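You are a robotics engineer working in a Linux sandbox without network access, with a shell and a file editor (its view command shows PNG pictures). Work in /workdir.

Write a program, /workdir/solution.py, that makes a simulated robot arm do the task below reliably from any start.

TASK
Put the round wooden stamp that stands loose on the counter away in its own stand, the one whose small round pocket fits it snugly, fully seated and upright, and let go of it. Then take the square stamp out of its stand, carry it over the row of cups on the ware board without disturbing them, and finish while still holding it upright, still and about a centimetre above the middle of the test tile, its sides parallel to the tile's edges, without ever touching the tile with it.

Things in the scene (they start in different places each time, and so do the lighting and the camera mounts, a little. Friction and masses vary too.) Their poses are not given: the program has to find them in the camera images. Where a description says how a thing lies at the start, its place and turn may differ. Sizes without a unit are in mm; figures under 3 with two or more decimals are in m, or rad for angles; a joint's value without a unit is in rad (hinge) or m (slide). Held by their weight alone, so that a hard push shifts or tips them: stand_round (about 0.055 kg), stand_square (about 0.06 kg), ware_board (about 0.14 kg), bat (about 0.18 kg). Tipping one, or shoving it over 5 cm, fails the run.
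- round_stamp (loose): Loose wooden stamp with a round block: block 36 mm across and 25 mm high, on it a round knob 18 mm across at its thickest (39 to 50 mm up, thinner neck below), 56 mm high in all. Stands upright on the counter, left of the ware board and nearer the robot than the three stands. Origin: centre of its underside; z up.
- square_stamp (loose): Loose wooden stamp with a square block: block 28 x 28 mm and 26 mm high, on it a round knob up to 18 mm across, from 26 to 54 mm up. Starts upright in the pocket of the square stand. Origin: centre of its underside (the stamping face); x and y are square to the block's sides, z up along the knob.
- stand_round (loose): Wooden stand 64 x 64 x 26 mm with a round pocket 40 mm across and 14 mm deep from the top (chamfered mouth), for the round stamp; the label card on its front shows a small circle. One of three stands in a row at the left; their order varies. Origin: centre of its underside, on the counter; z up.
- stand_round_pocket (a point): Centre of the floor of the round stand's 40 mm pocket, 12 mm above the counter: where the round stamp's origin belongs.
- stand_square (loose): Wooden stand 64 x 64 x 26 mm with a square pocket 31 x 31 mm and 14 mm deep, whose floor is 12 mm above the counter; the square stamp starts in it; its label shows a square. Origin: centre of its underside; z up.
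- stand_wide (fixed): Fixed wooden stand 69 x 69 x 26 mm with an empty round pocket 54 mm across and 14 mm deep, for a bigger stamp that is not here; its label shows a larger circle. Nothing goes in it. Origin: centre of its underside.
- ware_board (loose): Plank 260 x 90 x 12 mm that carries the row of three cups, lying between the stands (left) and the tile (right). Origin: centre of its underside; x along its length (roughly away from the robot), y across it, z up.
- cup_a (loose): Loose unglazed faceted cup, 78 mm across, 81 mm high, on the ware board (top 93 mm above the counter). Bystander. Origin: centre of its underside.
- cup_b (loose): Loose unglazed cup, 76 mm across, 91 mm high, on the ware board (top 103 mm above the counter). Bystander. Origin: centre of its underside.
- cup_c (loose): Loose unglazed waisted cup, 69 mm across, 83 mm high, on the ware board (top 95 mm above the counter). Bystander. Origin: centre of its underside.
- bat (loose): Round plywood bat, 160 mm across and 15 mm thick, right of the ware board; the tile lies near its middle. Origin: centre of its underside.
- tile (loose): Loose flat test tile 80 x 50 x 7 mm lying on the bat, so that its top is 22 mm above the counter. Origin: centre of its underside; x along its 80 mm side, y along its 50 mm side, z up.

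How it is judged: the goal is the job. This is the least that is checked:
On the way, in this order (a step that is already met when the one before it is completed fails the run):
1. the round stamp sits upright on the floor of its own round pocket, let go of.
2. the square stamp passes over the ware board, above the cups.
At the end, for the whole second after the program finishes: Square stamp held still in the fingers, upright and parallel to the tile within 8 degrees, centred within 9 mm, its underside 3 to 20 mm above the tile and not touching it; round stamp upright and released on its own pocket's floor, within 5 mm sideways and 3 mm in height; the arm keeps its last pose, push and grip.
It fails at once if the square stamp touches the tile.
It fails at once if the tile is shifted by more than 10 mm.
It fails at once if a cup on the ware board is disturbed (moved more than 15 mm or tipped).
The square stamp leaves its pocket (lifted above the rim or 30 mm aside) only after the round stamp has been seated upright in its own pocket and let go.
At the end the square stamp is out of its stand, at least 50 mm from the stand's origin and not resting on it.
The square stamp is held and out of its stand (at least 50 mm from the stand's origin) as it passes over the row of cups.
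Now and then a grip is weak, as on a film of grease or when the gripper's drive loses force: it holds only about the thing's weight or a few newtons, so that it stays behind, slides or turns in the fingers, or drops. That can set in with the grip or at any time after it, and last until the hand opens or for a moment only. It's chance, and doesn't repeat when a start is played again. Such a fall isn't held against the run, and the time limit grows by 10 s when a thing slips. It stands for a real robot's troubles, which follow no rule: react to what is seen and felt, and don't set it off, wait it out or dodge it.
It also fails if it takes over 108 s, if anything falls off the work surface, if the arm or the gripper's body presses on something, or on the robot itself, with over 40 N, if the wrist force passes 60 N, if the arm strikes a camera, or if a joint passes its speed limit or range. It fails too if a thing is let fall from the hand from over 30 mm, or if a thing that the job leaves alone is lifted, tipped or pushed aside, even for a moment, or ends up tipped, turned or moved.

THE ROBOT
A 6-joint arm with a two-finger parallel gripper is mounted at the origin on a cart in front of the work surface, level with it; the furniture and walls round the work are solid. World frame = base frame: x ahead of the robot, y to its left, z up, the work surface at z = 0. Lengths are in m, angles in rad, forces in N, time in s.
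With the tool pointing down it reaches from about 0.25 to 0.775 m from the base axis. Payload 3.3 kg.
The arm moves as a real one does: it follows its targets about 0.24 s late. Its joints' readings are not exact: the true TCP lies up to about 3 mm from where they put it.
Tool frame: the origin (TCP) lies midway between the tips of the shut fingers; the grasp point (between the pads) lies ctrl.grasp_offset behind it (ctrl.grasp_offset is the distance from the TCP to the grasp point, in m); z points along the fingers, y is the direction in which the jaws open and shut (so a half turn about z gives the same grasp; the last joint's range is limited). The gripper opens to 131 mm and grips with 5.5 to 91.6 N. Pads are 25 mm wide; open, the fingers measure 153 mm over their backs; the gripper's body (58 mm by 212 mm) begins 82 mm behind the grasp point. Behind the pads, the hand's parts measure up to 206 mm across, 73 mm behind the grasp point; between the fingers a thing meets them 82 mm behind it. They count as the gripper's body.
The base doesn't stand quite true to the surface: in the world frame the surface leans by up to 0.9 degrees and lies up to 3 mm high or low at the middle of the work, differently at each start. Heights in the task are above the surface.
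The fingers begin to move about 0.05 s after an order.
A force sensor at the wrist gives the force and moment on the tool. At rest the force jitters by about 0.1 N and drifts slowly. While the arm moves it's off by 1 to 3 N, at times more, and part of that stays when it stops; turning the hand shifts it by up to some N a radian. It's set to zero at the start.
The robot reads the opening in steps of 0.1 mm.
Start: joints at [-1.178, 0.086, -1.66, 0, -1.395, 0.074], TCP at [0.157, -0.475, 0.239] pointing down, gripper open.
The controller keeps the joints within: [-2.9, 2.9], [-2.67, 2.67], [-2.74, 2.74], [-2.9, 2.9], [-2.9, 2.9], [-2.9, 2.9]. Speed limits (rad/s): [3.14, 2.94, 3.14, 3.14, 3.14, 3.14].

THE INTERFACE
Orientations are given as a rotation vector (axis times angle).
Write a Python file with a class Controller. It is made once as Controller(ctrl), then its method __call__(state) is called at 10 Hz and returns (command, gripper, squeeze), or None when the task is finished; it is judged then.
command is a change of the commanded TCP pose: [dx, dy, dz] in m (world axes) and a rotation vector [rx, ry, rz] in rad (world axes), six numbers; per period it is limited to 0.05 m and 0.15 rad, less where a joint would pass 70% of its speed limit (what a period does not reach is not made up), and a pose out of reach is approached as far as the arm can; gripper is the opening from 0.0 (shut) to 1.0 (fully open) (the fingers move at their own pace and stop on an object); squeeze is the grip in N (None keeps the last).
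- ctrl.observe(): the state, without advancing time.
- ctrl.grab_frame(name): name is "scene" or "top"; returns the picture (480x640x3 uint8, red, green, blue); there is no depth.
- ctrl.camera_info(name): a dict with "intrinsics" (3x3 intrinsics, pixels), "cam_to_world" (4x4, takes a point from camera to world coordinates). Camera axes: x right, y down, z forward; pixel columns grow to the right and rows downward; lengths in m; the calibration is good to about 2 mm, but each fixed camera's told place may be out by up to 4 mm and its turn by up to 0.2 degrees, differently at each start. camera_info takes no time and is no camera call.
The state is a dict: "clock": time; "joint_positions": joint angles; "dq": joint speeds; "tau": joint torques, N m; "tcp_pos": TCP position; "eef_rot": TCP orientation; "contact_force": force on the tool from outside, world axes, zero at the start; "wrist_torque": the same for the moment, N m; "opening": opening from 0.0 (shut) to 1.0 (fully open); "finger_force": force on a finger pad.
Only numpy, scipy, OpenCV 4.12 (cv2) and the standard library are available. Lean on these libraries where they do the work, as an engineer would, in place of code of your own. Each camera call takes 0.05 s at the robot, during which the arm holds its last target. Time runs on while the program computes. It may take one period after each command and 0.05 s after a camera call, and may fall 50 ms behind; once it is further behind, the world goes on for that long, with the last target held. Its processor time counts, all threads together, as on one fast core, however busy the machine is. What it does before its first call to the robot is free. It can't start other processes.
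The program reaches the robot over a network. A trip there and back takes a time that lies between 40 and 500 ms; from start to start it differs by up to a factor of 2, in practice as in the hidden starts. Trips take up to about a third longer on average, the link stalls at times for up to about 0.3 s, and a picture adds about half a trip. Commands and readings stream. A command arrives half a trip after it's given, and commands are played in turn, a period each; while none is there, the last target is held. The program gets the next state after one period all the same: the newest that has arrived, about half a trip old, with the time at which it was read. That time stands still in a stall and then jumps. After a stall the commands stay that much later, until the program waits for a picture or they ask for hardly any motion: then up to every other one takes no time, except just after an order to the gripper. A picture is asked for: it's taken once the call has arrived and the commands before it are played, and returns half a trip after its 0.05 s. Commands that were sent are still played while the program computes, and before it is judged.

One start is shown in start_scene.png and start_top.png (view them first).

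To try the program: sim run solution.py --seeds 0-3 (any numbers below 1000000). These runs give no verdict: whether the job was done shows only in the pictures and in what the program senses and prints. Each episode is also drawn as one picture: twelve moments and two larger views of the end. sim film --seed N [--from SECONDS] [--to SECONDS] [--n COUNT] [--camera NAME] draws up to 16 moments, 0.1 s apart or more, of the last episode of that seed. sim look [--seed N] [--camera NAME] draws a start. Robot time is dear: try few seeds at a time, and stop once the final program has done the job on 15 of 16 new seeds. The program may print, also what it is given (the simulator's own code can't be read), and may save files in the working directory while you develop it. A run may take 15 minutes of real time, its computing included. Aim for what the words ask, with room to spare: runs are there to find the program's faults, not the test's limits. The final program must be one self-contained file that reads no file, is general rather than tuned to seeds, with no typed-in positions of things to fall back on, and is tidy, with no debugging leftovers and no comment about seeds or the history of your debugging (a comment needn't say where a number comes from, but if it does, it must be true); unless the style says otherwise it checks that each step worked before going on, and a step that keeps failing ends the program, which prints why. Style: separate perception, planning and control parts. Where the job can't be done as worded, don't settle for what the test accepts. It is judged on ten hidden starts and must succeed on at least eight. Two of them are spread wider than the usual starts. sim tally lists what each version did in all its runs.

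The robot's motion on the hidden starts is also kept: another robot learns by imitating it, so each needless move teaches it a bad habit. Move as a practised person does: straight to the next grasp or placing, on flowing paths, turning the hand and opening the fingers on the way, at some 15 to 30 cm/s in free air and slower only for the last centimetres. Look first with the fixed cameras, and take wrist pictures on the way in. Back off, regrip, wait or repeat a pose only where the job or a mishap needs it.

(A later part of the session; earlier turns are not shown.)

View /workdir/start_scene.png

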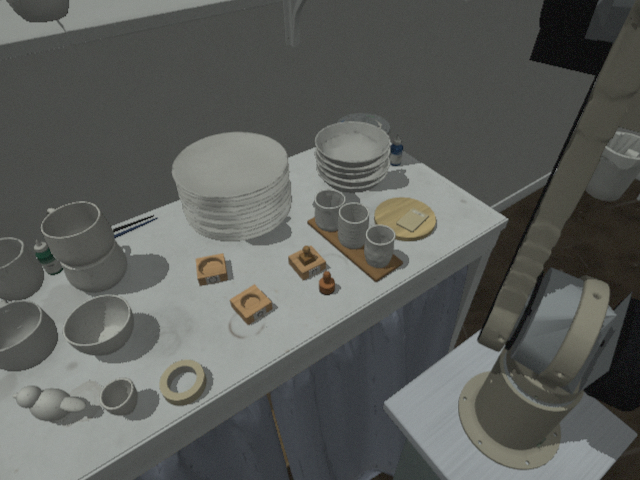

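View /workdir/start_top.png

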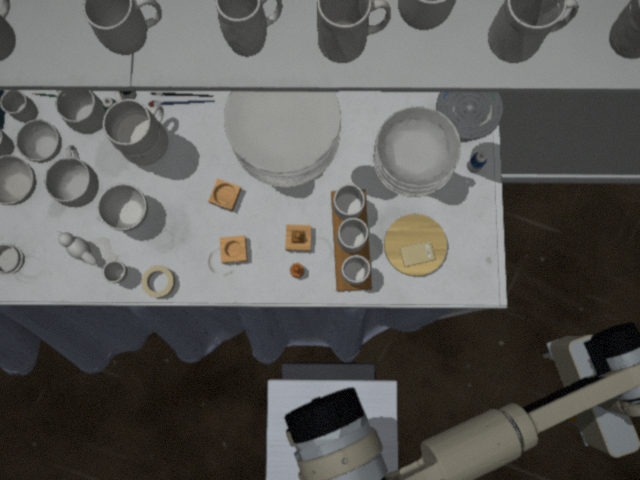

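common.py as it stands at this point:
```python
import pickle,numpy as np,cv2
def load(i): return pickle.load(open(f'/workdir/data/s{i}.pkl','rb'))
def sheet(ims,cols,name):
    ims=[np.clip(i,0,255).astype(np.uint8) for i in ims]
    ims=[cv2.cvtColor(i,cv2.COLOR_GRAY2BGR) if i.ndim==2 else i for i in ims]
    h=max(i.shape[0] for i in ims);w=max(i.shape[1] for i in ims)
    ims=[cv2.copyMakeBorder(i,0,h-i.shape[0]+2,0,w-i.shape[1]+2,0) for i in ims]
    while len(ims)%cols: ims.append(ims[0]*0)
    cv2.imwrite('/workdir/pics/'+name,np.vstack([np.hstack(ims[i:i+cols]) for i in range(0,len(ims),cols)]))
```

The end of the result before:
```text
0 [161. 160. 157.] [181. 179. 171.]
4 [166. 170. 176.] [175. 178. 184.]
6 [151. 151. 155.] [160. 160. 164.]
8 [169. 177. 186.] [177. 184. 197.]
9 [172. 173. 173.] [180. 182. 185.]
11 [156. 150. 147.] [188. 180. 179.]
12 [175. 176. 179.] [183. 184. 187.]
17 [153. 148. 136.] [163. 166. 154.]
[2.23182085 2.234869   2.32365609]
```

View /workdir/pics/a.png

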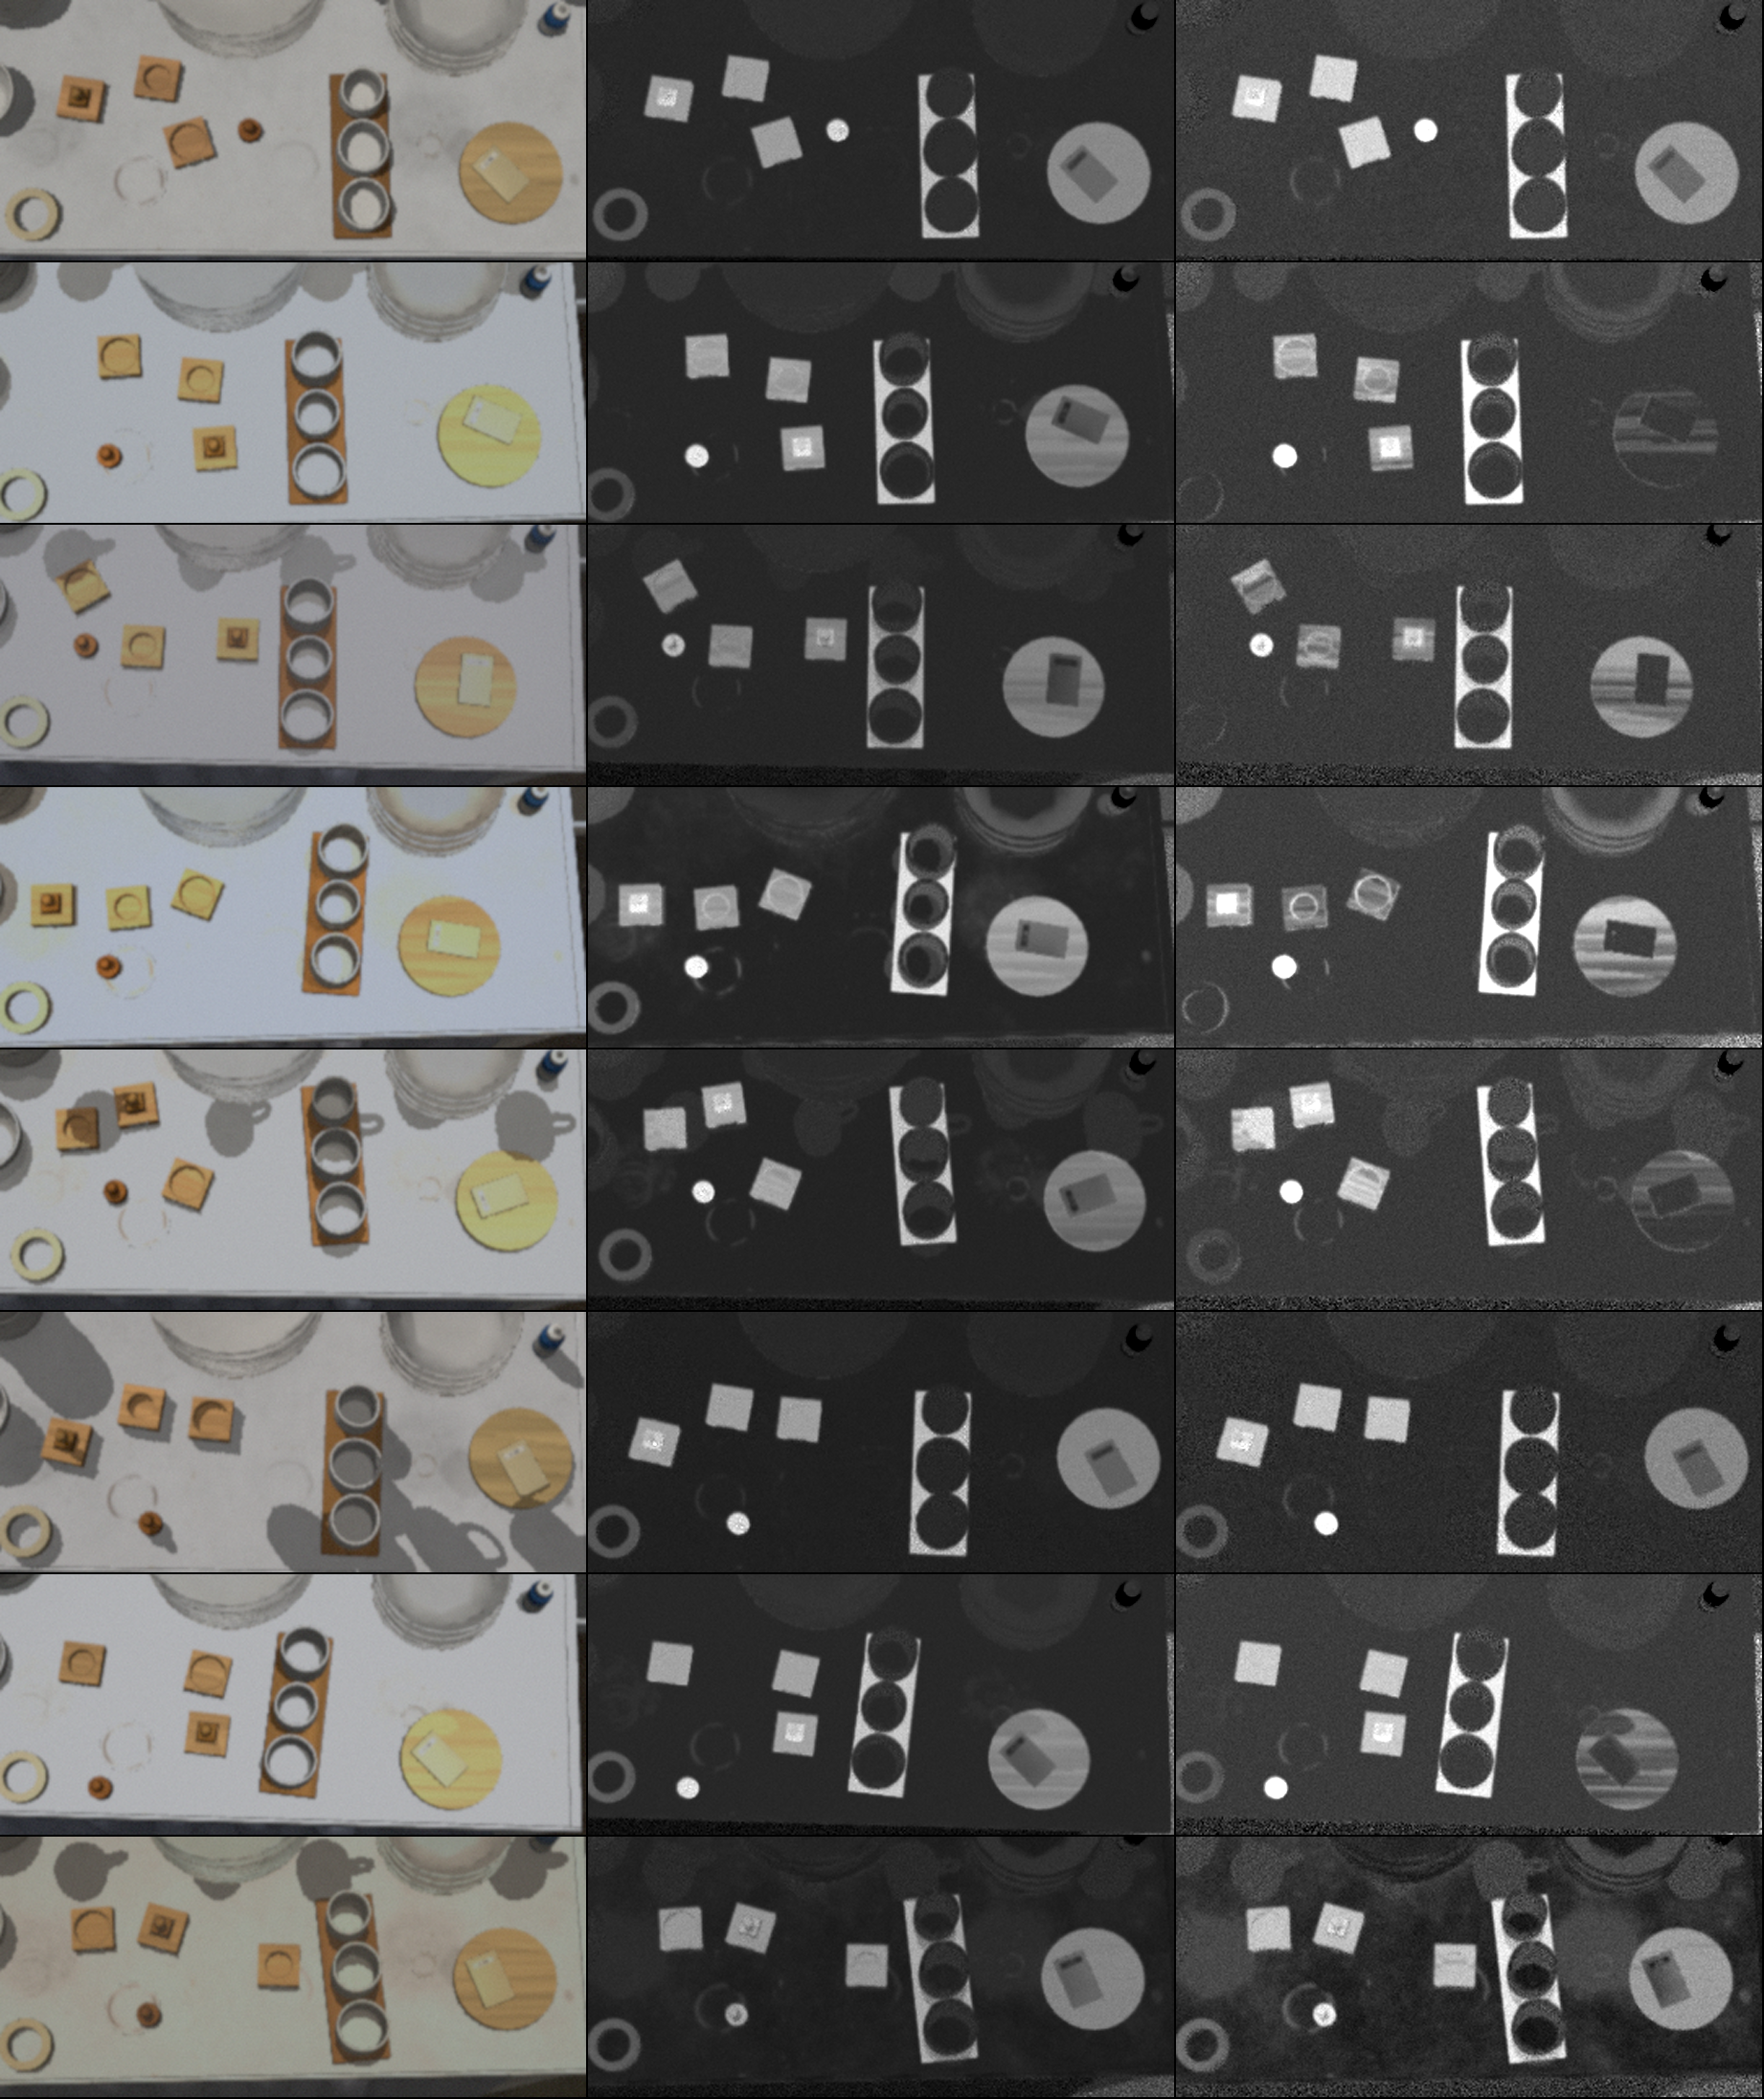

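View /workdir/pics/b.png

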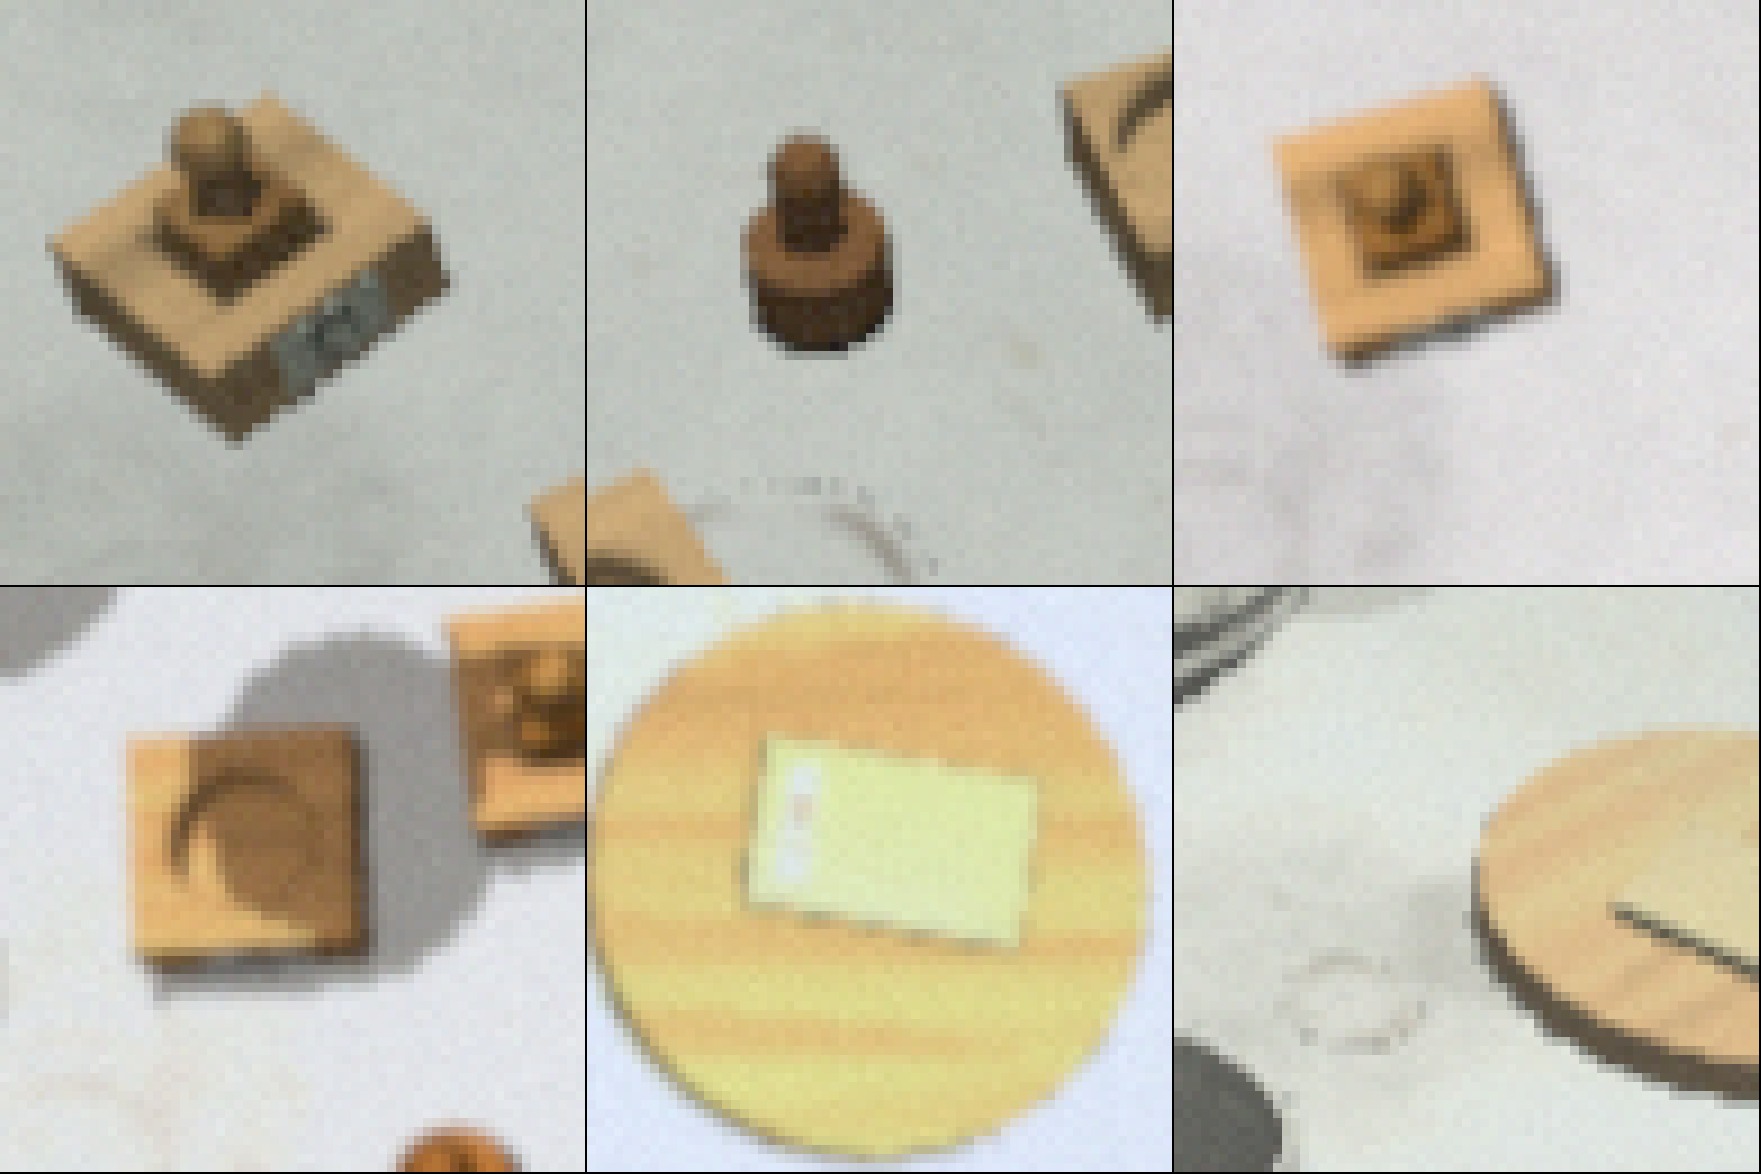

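```bash
cd /workdir; cat > exp1.py <<'E'
import numpy as np, pickle, cv2
from scipy.spatial.transform import Rotation as R
def down(yaw): return R.from_euler('z',yaw)*R.from_euler('x',np.pi)
class Controller:
    def __init__(s, ctrl):
        s.c=ctrl; s.g=s.run(); s.log=[]; s.pics=[]
    def __call__(s, st):
        s.st=st
        r=next(s.g,None)
        s.log.append((st,s.p.copy(),s.o))
        if r is None: pickle.dump((s.log,s.pics),open('/workdir/data/exp1.pkl','wb'))
        return r
    def move(s,p,r,T,o=None):
        p0,r0=s.p.copy(),s.r; n=int(T*10); rv=(r*r0.inv()).as_rotvec()
        if o is not None: s.o=o/.131
        for i in range(1,n+1):
            u=i/n;u=u*u*(3-2*u)
            q=p0+u*(np.array(p)-p0); rr=R.from_rotvec(rv*u)*r0
            c=np.r_[q-s.p,(rr*s.r.inv()).as_rotvec()]; s.p,s.r=q,rr
            yield c,s.o,15.
    def pic(s):
        yield from s.move(s.p,s.r,.6)
        s.pics.append((s.c.grab_frame('scene'),s.c.observe(),s.c.grab_frame('top')))
    def run(s):
        s.p=s.st['tcp_pos'].copy(); s.r=R.from_rotvec(s.st['eef_rot']); s.o=1.
        print((s.r*down(0).inv()).as_rotvec())
        im=s.c.grab_frame('top').astype(np.float32); ci=s.c.camera_info('top')
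        s.info={n:s.c.camera_info(n) for n in('scene','top')}
        n=im/np.median(im[180:300,150:480].reshape(-1,3),0); m=((n[...,0]-n[...,2])/(n[...,0]+n[...,2]+.1)>.25).astype(np.uint8)
        m[:170]=0;m[305:]=0;m[:,330:]=0
        k,l,stt,cen=cv2.connectedComponentsWithStats(m)
        def w(u,z):
            T=ci['cam_to_world'];d=T[:3,:3]@np.linalg.solve(ci['intrinsics'],[*u,1]);return T[:3,3]+d*(z-T[2,3])/d[2]
        P=[w(cen[i],.015) for i in range(1,k) if 110<stt[i,4]<260][0]; print(P)
        x,y=P[:2]
        r=down(np.radians(-60))
        yield from s.move([x,y,.2],r,3.,.05)
        yield from s.move([x,y,.075],r,1.)
        yield from s.pic()
        yield from s.move([x,y,.032],r,.8)
        yield from s.pic()
        yield from s.move([x,y,.032],r,.8,0)
        yield from s.pic()
        yield from s.move([x,y,.075],r,.8)
        yield from s.pic()
        for a in(-90,-130,-20):
            yield from s.move([x,y,.075],down(np.radians(a)),1.2)
            yield from s.pic()
        yield from s.move([x,y,.036],r,1.2)
        for i in range(8):
            yield from s.move([x,y,.035-.001*i],r,.5)
        yield from s.pic()
        yield from s.move(s.p,r,.8,.05)
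        yield from s.move([x,y,.1],r,.8)
E
sim run exp1.py --seeds 3; python3 - <<'E'
from common import *
log,pics=pickle.load(open('data/exp1.pkl','rb'))
np.set_printoptions(precision=1,suppress=True,linewidth=200)
for i,(s,p,o) in enumerate(log):
    if i%2==0: print(i,'%.2f'%s['clock'],p*1e3,(s['tcp_pos']-p)*1e3,s['contact_force'],s['wrist_torque']*100,'%.0f %.1f %.1f'%(o*131,s['opening']*131,s['finger_force']))
print(log[60][0]['joint_positions'])
sheet([cv2.resize(p[0][190:310,195:315,::-1],None,fx=4,fy=4,interpolation=cv2.INTER_CUBIC)*1.3 for p in pics],4,'a.png')
sheet([pics[i][k][...,::-1] for i in(2,5) for k in (0,2)],2,'b.png')
E
```

View /workdir/pics/a.png

View /workdir/pics/b.png

```text
seed 3: ran (31.81 s)
  peaks (forces smoothed over 0.04 s; joint_speed as a share of its limit): {'wrist_N': 1.43, 'joint_speed': 0.48}
  printed:
    [ 6.00048116e-04  7.36334682e-04 -1.25200897e+00]
    [0.52424876 0.21642826 0.015     ]
seed 3 drawn, picture: /workdir/pics/film_19_3.png
1 run
0 0.00 [ 157.9 -472.3  237.9] [-1.2 -2.3  0.1] [0. 0. 0.] [-0.7  0.1  0.5] 50 131.0 0.0
2 0.55 [ 167.  -455.2  237. ] [-10.3 -19.3   1.1] [ 0.2  0.  -0. ] [-0.  -0.2 -0.8] 50 131.0 0.0
4 0.76 [ 183.9 -423.4  235.3] [-27.2 -51.2   2.8] [ 0.  -0.  -0.1] [ 0.8  0.2 -0.1] 50 127.2 0.0
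6 0.96 [ 207.4 -379.3  232.8] [-49.8 -93.8   6. ] [-0.4 -0.6 -0.1] [-5.7  4.3 -0.8] 50 84.7 0.0
8 1.16 [ 236.1 -325.3  229.8] [ -70.8 -132.2    7.7] [ 0.1  0.1 -0.5] [-4.8  2.8  0.4] 50 51.3 0.0
10 1.36 [ 268.7 -264.   226.5] [ -87.3 -164.9    9.8] [-0.6 -1.7  1.3] [-3.9  2.4 -0.9] 50 50.1 0.0
12 1.56 [ 303.9 -197.8  222.8] [-100.2 -190.2   11.5] [-0.7 -2.1 -1.1] [-3.5  2.5  0. ] 50 50.1 0.0
14 1.76 [ 340.5 -129.1  219. ] [-108.7 -208.    12.6] [ 0.3 -1.4  1.2] [-2.9  1.2 -0.5] 50 50.1 0.0
16 1.96 [377.  -60.4 215.3] [-112.5 -218.3   13.2] [ 1.2 -2.2 -0.1] [ 0.1  1.4 -0.8] 50 50.1 0.0
18 2.15 [412.2   5.9 211.6] [-114.3 -223.    13.4] [-1.3  0.1  0.7] [-0.8 -0.  -0.6] 50 50.1 0.0
20 2.36 [444.9  67.2 208.2] [-110.7 -213.7   13.7] [0.8 1.2 0.1] [-0.7 -3.   0.2] 50 50.1 0.0
22 2.56 [473.6 121.1 205.3] [-105.9 -199.6   11.7] [-1.1  0.2  0.3] [ 0.7 -0.3  0.1] 50 50.1 0.0
24 2.76 [497.  165.2 202.8] [ -94.4 -177.8   11. ] [1.1 0.5 0.4] [ 2.7 -0.6 -0.4] 50 50.1 0.0
26 2.96 [514.  197.1 201.1] [ -78.9 -147.4    9.8] [ 0.4 -0.5 -1.1] [ 3.9 -2.5 -0.1] 50 50.1 0.0
28 3.15 [523.1 214.2 200.1] [ -60.2 -111.     8. ] [-1.2  1.  -0.4] [ 4.2 -1.9 -0. ] 50 50.1 0.0
30 3.36 [524.2 216.4 196.5] [-35.5 -64.2   8.9] [-0.3 -1.2 -1.1] [ 4.3 -1.6 -0. ] 50 50.1 0.0
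32 3.56 [524.2 216.4 173. ] [-15.9 -28.4  30.3] [-0.5  1.   0.3] [ 6.3 -3.  -0.3] 50 50.1 0.0
34 3.75 [524.2 216.4 137.5] [-5.4 -8.5 64.4] [-0.1  0.7  0.2] [ 6.4 -2.9 -0.5] 50 50.1 0.0
36 3.96 [524.2 216.4 102. ] [-2.3 -2.2 95.1] [-1.  -0.6  0.1] [-2.7  9.2  0.2] 50 50.1 0.0
38 4.16 [524.2 216.4  78.5] [  1.3   0.  101. ] [1.1 0.2 0.1] [ 0.3 -0.4  0.5] 50 50.1 0.0
40 4.36 [524.2 216.4  75. ] [ 0.3 -0.3 70.6] [ 0.  -1.4 -0.5] [1.1 0.2 0.4] 50 50.1 0.0
42 4.55 [524.2 216.4  75. ] [ 0.1 -0.4 37.5] [-0.2  1.2 -0.1] [ 1.2 -0.5 -0.7] 50 50.1 0.0
44 4.76 [524.2 216.4  75. ] [-0.3 -0.5 10.9] [-0.2  0.3 -1.4] [1.6 0.9 0.6] 50 50.1 0.0
46 4.96 [524.2 216.4  73.2] [ 0.1 -0.3  4.5] [-0.2  0.  -0.5] [1.3 0.8 0. ] 50 50.1 0.0
48 6.17 [524.2 216.4  61.4] [ 0.  -0.2 14.1] [-0.  -0.  -0.2] [0.3 0.5 0.6] 50 50.1 0.0
50 6.38 [524.2 216.4  45.6] [ 0.  -0.2 29.8] [ 0.   0.  -0.2] [ 0.3 -0.1  0.7] 50 50.1 0.0
52 6.58 [524.2 216.4  33.8] [ 0.3 -0.  39.2] [-0.2  0.3  0.5] [ 0.5  0.4 -0.1] 50 50.1 0.0
54 6.78 [524.2 216.4  32. ] [ 0.1 -0.1 30.9] [ 0.6  0.2 -0.4] [ 1.7 -0.  -0.1] 50 50.1 0.0
56 6.98 [524.2 216.4  32. ] [-0.1 -0.2 16.6] [ 0.1  0.4 -0.5] [-0.5  0.1 -0. ] 50 50.1 0.0
58 7.17 [524.2 216.4  32. ] [-0.3 -0.3  5.3] [-0.5 -0.3 -0.9] [ 1.3  0.3 -0.5] 50 50.1 0.0
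60 7.32 [524.2 216.4  32. ] [-0.2 -0.3  1.9] [-0.3 -0.1 -0.5] [ 1.   0.3 -0.9] 0 50.1 0.0
62 8.68 [524.2 216.4  32. ] [ 0.  -0.2  0.4] [-0.2  0.  -0.3] [ 1.3  0.9 -0.7] 0 50.1 0.0
64 8.88 [524.2 216.4  32. ] [ 0.  -0.2  0.4] [-0.3 -0.2 -0.3] [ 0.5 -0.6 -0.7] 0 47.4 0.0
66 9.08 [524.2 216.4  32. ] [ 0.1 -0.1  0.4] [ 0.   0.1 -0.8] [ 1.7  0.1 -0.7] 0 17.6 15.0
68 9.28 [524.2 216.4  32. ] [ 0.1 -0.1  0.4] [-0.9 -0.5  0.6] [-5.8 14.2  1. ] 0 17.4 8.0
70 9.49 [524.2 216.4  32. ] [ 0.1 -0.1  0.4] [-0.7 -0.3  0.1] [-4.7 10.7  0.9] 0 17.4 7.4
72 9.69 [524.2 216.4  32. ] [ 0.1 -0.2  0.4] [-0.6 -0.3  0.2] [-3.5 10.5  0.8] 0 17.4 7.4
74 9.88 [524.2 216.4  33.8] [ 0.1 -0.1 -1.4] [-0.6 -0.4  0.3] [-4.8 10.7  0.1] 0 17.4 7.4
76 11.10 [524.2 216.4  45.6] [  0.1  -0.1 -13.2] [-0.6 -0.3  0.3] [-3.9 10.  -0.5] 0 17.4 7.4
78 11.29 [524.2 216.4  61.4] [  0.1  -0.2 -29. ] [-0.7 -0.2  0.3] [-4.1 10.8  0.7] 0 17.4 7.4
80 11.50 [524.2 216.4  73.2] [  0.   -0.2 -40.7] [ 0.2  0.3 -0.4] [ 2.7 -2.9 -1.2] 0 17.4 7.4
82 11.70 [524.2 216.4  75. ] [ -2.8  -1.6 -34.7] [-0.5  0.  -1.1] [0.4 1.5 0.8] 0 17.4 7.4
84 11.90 [524.2 216.4  75. ] [ -0.1  -0.3 -16.6] [ 0.7  0.1 -0. ] [ 1.3 -1.3  0.5] 0 17.4 7.4
86 12.10 [524.2 216.4  75. ] [ 0.3 -0.1 -4.5] [-0.3 -0.3 -0.2] [ 1.8 -0.3 -0.5] 0 17.4 7.4
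88 12.30 [524.2 216.4  75. ] [ 0.  -0.2 -0.6] [-0.3 -0.  -0.6] [ 0.4 -0.8  1.4] 0 17.4 7.4
90 13.52 [524.2 216.4  75. ] [ 0.  -0.2  0.4] [-0.1 -0.1 -0.9] [ 0.5 -0.6 -0.6] 0 17.4 7.4
92 13.71 [524.2 216.4  75. ] [ 0.  -0.2  0.4] [-0.1 -0.1 -1. ] [1.1 0.3 0.5] 0 17.4 7.4
94 13.92 [524.2 216.4  75. ] [ 0.  -0.2  0.5] [-0.1  0.1 -1.1] [0.3 0.3 0.6] 0 17.4 7.4
96 14.12 [524.2 216.4  75. ] [ 0.1 -0.2  0.5] [-0.9  0.2 -0.9] [ 1.7 -0.2  0.6] 0 17.4 7.4
98 14.32 [524.2 216.4  75. ] [ 0.1 -0.1  0.5] [ 0.2  0.1 -0.7] [-1.  -0.5 -1.4] 0 17.4 7.4
100 14.52 [524.2 216.4  75. ] [ 0.2 -0.1  0.6] [-0.3  0.3 -0.7] [ 1.   0.3 -0. ] 0 17.4 7.4
102 14.71 [524.2 216.4  75. ] [ 0.2 -0.1  0.6] [-0.4  0.1 -0.8] [ 0.6 -0.6 -0.4] 0 17.4 7.4
104 14.92 [524.2 216.4  75. ] [ 0.1 -0.2  0.6] [-0.3 -0.6 -1.3] [ 0.4 -0.5 -1.3] 0 17.4 7.4
106 15.11 [524.2 216.4  75. ] [ 0.1 -0.1  0.6] [ 0.1 -0.  -0.7] [ 0.8 -0.8  0.1] 0 17.4 7.4
108 16.32 [524.2 216.4  75. ] [ 0.  -0.   0.6] [-0.1 -0.1 -0.9] [ 1.  -0.6 -0.2] 0 17.4 7.4
110 16.53 [524.2 216.4  75. ] [ 0.1 -0.1  0.6] [ 0.  -0.2 -0.9] [ 0.7 -0.2  1.1] 0 17.4 7.4
112 16.73 [524.2 216.4  75. ] [ 0.1 -0.3  0.6] [ 0.2 -0.4 -0.9] [ 0.5 -0.8  0.6] 0 17.4 7.4
114 16.93 [524.2 216.4  75. ] [ 0.1 -0.3  0.6] [-0.   1.1 -0.5] [ 1.1 -1.   0.3] 0 17.4 7.4
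116 17.13 [524.2 216.4  75. ] [ 0.1 -0.3  0.6] [ 0.2 -0.  -1.4] [ 0.4 -0.3  0.6] 0 17.4 7.4
118 17.33 [524.2 216.4  75. ] [ 0.1 -0.3  0.6] [ 0.1 -0.8 -1.2] [ 0.4 -0.3  0.3] 0 17.4 7.4
120 17.53 [524.2 216.4  75. ] [ 0.2 -0.2  0.7] [-0.3 -0.7 -1.4] [ 0.1 -0.6 -0.1] 0 17.4 7.4
122 17.73 [524.2 216.4  75. ] [ 0.4 -0.2  0.8] [ 0.5  0.  -0.8] [ 1.  -1.7 -0.4] 0 17.4 7.4
124 17.93 [524.2 216.4  75. ] [ 0.2 -0.2  0.9] [ 0.2 -0.1 -0.9] [1.  0.1 0.6] 0 17.4 7.4
126 19.14 [524.2 216.4  75. ] [ 0.2 -0.3  0.7] [ 0.2 -0.4 -1.1] [ 1.5 -0.   0.4] 0 17.4 7.4
128 19.35 [524.2 216.4  75. ] [ 0.1 -0.4  0.4] [ 0.1 -0.4 -0.7] [ 1.  -1.6  1.8] 0 17.4 7.4
130 19.55 [524.2 216.4  75. ] [ 0.1 -0.4  0.4] [ 1.3  0.  -1. ] [ 1.   0.1 -0.4] 0 17.4 7.4
132 19.75 [524.2 216.4  75. ] [ 0.1 -0.4  0.4] [ 0.3 -0.7 -0.1] [ 0.5 -1.1  0.1] 0 17.4 7.4
134 19.95 [524.2 216.4  75. ] [ 0.1 -0.4  0.4] [-1.5 -0.7 -0.9] [ 0.1 -1.4 -0.1] 0 17.4 7.4
136 20.15 [524.2 216.4  75. ] [ 0.1 -0.4  0.4] [-0.9 -0.8 -1.6] [ 1.1 -0.8 -0.7] 0 17.4 7.4
138 20.35 [524.2 216.4  75. ] [ 0.1 -0.4  0.4] [-0.4  0.4 -1.6] [ 1.1 -0.5 -0.5] 0 17.4 7.4
140 20.55 [524.2 216.4  75. ] [ 0.1 -0.4  0.4] [ 0.4 -0.5 -0.2] [ 1.1 -1.9  1. ] 0 17.4 7.4
142 20.75 [524.2 216.4  74.2] [ 0.1 -0.4  1.1] [-0.5 -0.3 -0.7] [1.9 0.7 0.2] 0 17.4 7.4
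144 21.98 [524.2 216.4  68.9] [-0.  -0.5  6. ] [-0.1  0.1 -0.8] [ 1.2 -1.2  0.3] 0 17.4 7.4
146 22.17 [524.2 216.4  60.3] [ 0.  -0.6 14.6] [-0.  -0.1 -1. ] [ 0.7 -1.   0.3] 0 17.4 7.4
148 22.38 [524.2 216.4  50.7] [ 0.3 -0.5 23.9] [-0.3  0.6 -0.7] [ 0.5 -0.2  0.1] 0 17.4 7.4
150 22.57 [524.2 216.4  42.1] [ 1.3 -0.1 31. ] [-0.3 -0.   0.1] [0.4 0.7 1.3] 0 17.4 7.4
152 22.77 [524.2 216.4  36.8] [ 1.5  0.  29. ] [ 0.7  0.9 -0.8] [0.9 0.2 0.4] 0 17.4 7.4
154 22.97 [524.2 216.4  35.9] [ 1.4  0.  21.2] [ 0.2  0.1 -0.2] [-0.  -0.7 -0.7] 0 17.4 7.4
156 23.17 [524.2 216.4  35.4] [ 1.4  0.  13.1] [ 0.3 -0.6 -0.4] [ 0.9 -1.1 -0.6] 0 17.4 7.4
158 23.38 [524.2 216.4  35. ] [ 1.3 -0.   7.1] [ 1.  -0.4 -0.6] [-0.6 -1.1 -0.1] 0 17.4 7.4
160 23.57 [524.2 216.4  34.6] [ 1.  -0.2  4.4] [ 0.5  0.3 -1. ] [ 1.3  0.1 -0.6] 0 17.4 7.4
162 23.77 [524.2 216.4  34.1] [ 0.3 -0.2  2.5] [ 0.2  0.  -0.6] [-0.2  0.5 -0.1] 0 17.4 7.4
164 23.98 [524.2 216.4  33.9] [ 0.1 -0.1  1.8] [-0.   0.  -0.6] [ 0.2 -0.9 -0. ] 0 17.4 7.4
166 24.17 [524.2 216.4  33.4] [ 0.1 -0.1  1.9] [ 0.2 -0.1 -0.7] [ 0.8 -0.1  0.3] 0 17.4 7.4
168 24.38 [524.2 216.4  33. ] [ 0.1 -0.3  1.7] [ 0.2  0.1 -0.7] [ 0.5  0.1 -0.4] 0 17.4 7.4
170 24.57 [524.2 216.4  32.6] [ 0.1 -0.3  1.7] [-0.1  0.2 -0.6] [ 0.3 -0.  -0.8] 0 17.4 7.4
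172 24.77 [524.2 216.4  32.1] [ 0.1 -0.3  1.8] [ 0.2 -0.  -0.5] [ 0.2 -0.8  1. ] 0 17.4 7.4
174 24.97 [524.2 216.4  31.9] [ 0.1 -0.3  1.6] [ 0.1  0.2 -0.7] [ 1.5 -1.5  1.5] 0 17.4 7.4
176 25.18 [524.2 216.4  31.4] [ 0.1 -0.3  1.8] [ 0.   0.3 -0.7] [ 1.8 -1.   0.2] 0 17.4 7.4
178 25.38 [524.2 216.4  31. ] [ 0.1 -0.3  1.7] [ 0.2  0.1 -0.7] [ 0.1 -1.3 -0.6] 0 17.4 7.4
180 25.57 [524.2 216.4  30.6] [ 0.1 -0.3  1.8] [-0.5 -0.   0.5] [-2.3  8.4 -0. ] 0 17.4 7.4
182 25.77 [524.2 216.4  30.1] [ 0.2 -0.2  2. ] [-0.5  0.   0.8] [-1.7 11.8 -0.1] 0 17.4 7.4
184 25.98 [524.2 216.4  29.9] [-0.  -0.3  1.6] [-0.3 -0.1  0.4] [0.3 7.3 0.2] 0 17.4 7.4
186 26.18 [524.2 216.4  29.4] [ 0.1 -0.3  1.9] [-0.2  0.1  0.6] [-0.4  9.7  0.7] 0 17.4 7.4
188 26.38 [524.2 216.4  29. ] [ 0.1 -0.3  1.7] [-0.2 -0.2  0.5] [-0.2  9.9  0.7] 0 17.4 7.4
190 26.57 [524.2 216.4  28.6] [ 0.  -0.3  1.7] [-0.4 -0.1  0.6] [0.2 8.9 0.3] 0 17.4 7.4
192 26.77 [524.2 216.4  28.1] [ 0.1 -0.2  1.9] [-0.3 -0.   0.5] [-0.7  9.6  0.8] 0 17.4 7.4
194 26.98 [524.2 216.4  28. ] [-0.  -0.3  1.5] [-0.3 -0.1  0.6] [0.9 7.9 0.4] 0 17.4 7.4
196 27.18 [524.2 216.4  28. ] [ 0.1 -0.3  1.2] [-0.2 -0.2  0.5] [ 1.2  9.7 -0.5] 0 17.4 7.4
198 27.38 [524.2 216.4  28. ] [ 0.2 -0.2  0.8] [-0.4 -0.1  0.6] [-0.3  9.9  0.2] 0 17.4 7.4
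200 27.57 [524.2 216.4  28. ] [-0.  -0.3  0.4] [-0.4 -0.1  0.3] [ 1.1  9.  -0.2] 50 17.4 7.4
202 28.79 [524.2 216.4  28. ] [-0.1 -0.2  0.4] [-0.3 -0.2  0.2] [-1.   4.8 -0. ] 50 17.4 7.4
204 29.00 [524.2 216.4  28. ] [-0.1 -0.2  0.4] [ 0.2  0.  -0.3] [ 1.3 -0.5 -0.1] 50 21.3 0.0
206 29.20 [524.2 216.4  28. ] [-0.1 -0.2  0.4] [ 0.  -0.  -0.2] [1.1 0.2 1.3] 50 48.9 0.0
208 29.39 [524.2 216.4  31.1] [-0.1 -0.2 -2.7] [-0.  -0.1 -0.2] [ 0.8 -0.3  0.4] 50 49.9 0.0
210 29.59 [524.2 216.4  50.8] [ -0.1  -0.2 -22.4] [ 0.1 -0.  -0.1] [ 0.8  0.4 -0.5] 50 50.1 0.0
212 29.80 [524.2 216.4  77.2] [ -0.1  -0.2 -48.9] [-0.  -0.1 -0.1] [ 0.4 -0.  -0.7] 50 50.1 0.0
214 30.00 [524.2 216.4  96.9] [ -0.7  -0.5 -68.2] [ 0.4  0.  -0.7] [ 4.5 -5.4  0.4] 50 50.1 0.0
216 30.20 [524.2 216.4 100. ] [ -1.7  -1.  -54.3] [-0.4 -0.9 -0.4] [ 0.9 -0.7 -0.4] 50 50.1 0.0
[ 0.5  0.4 -1.7 -0.  -1.   1.5]
```

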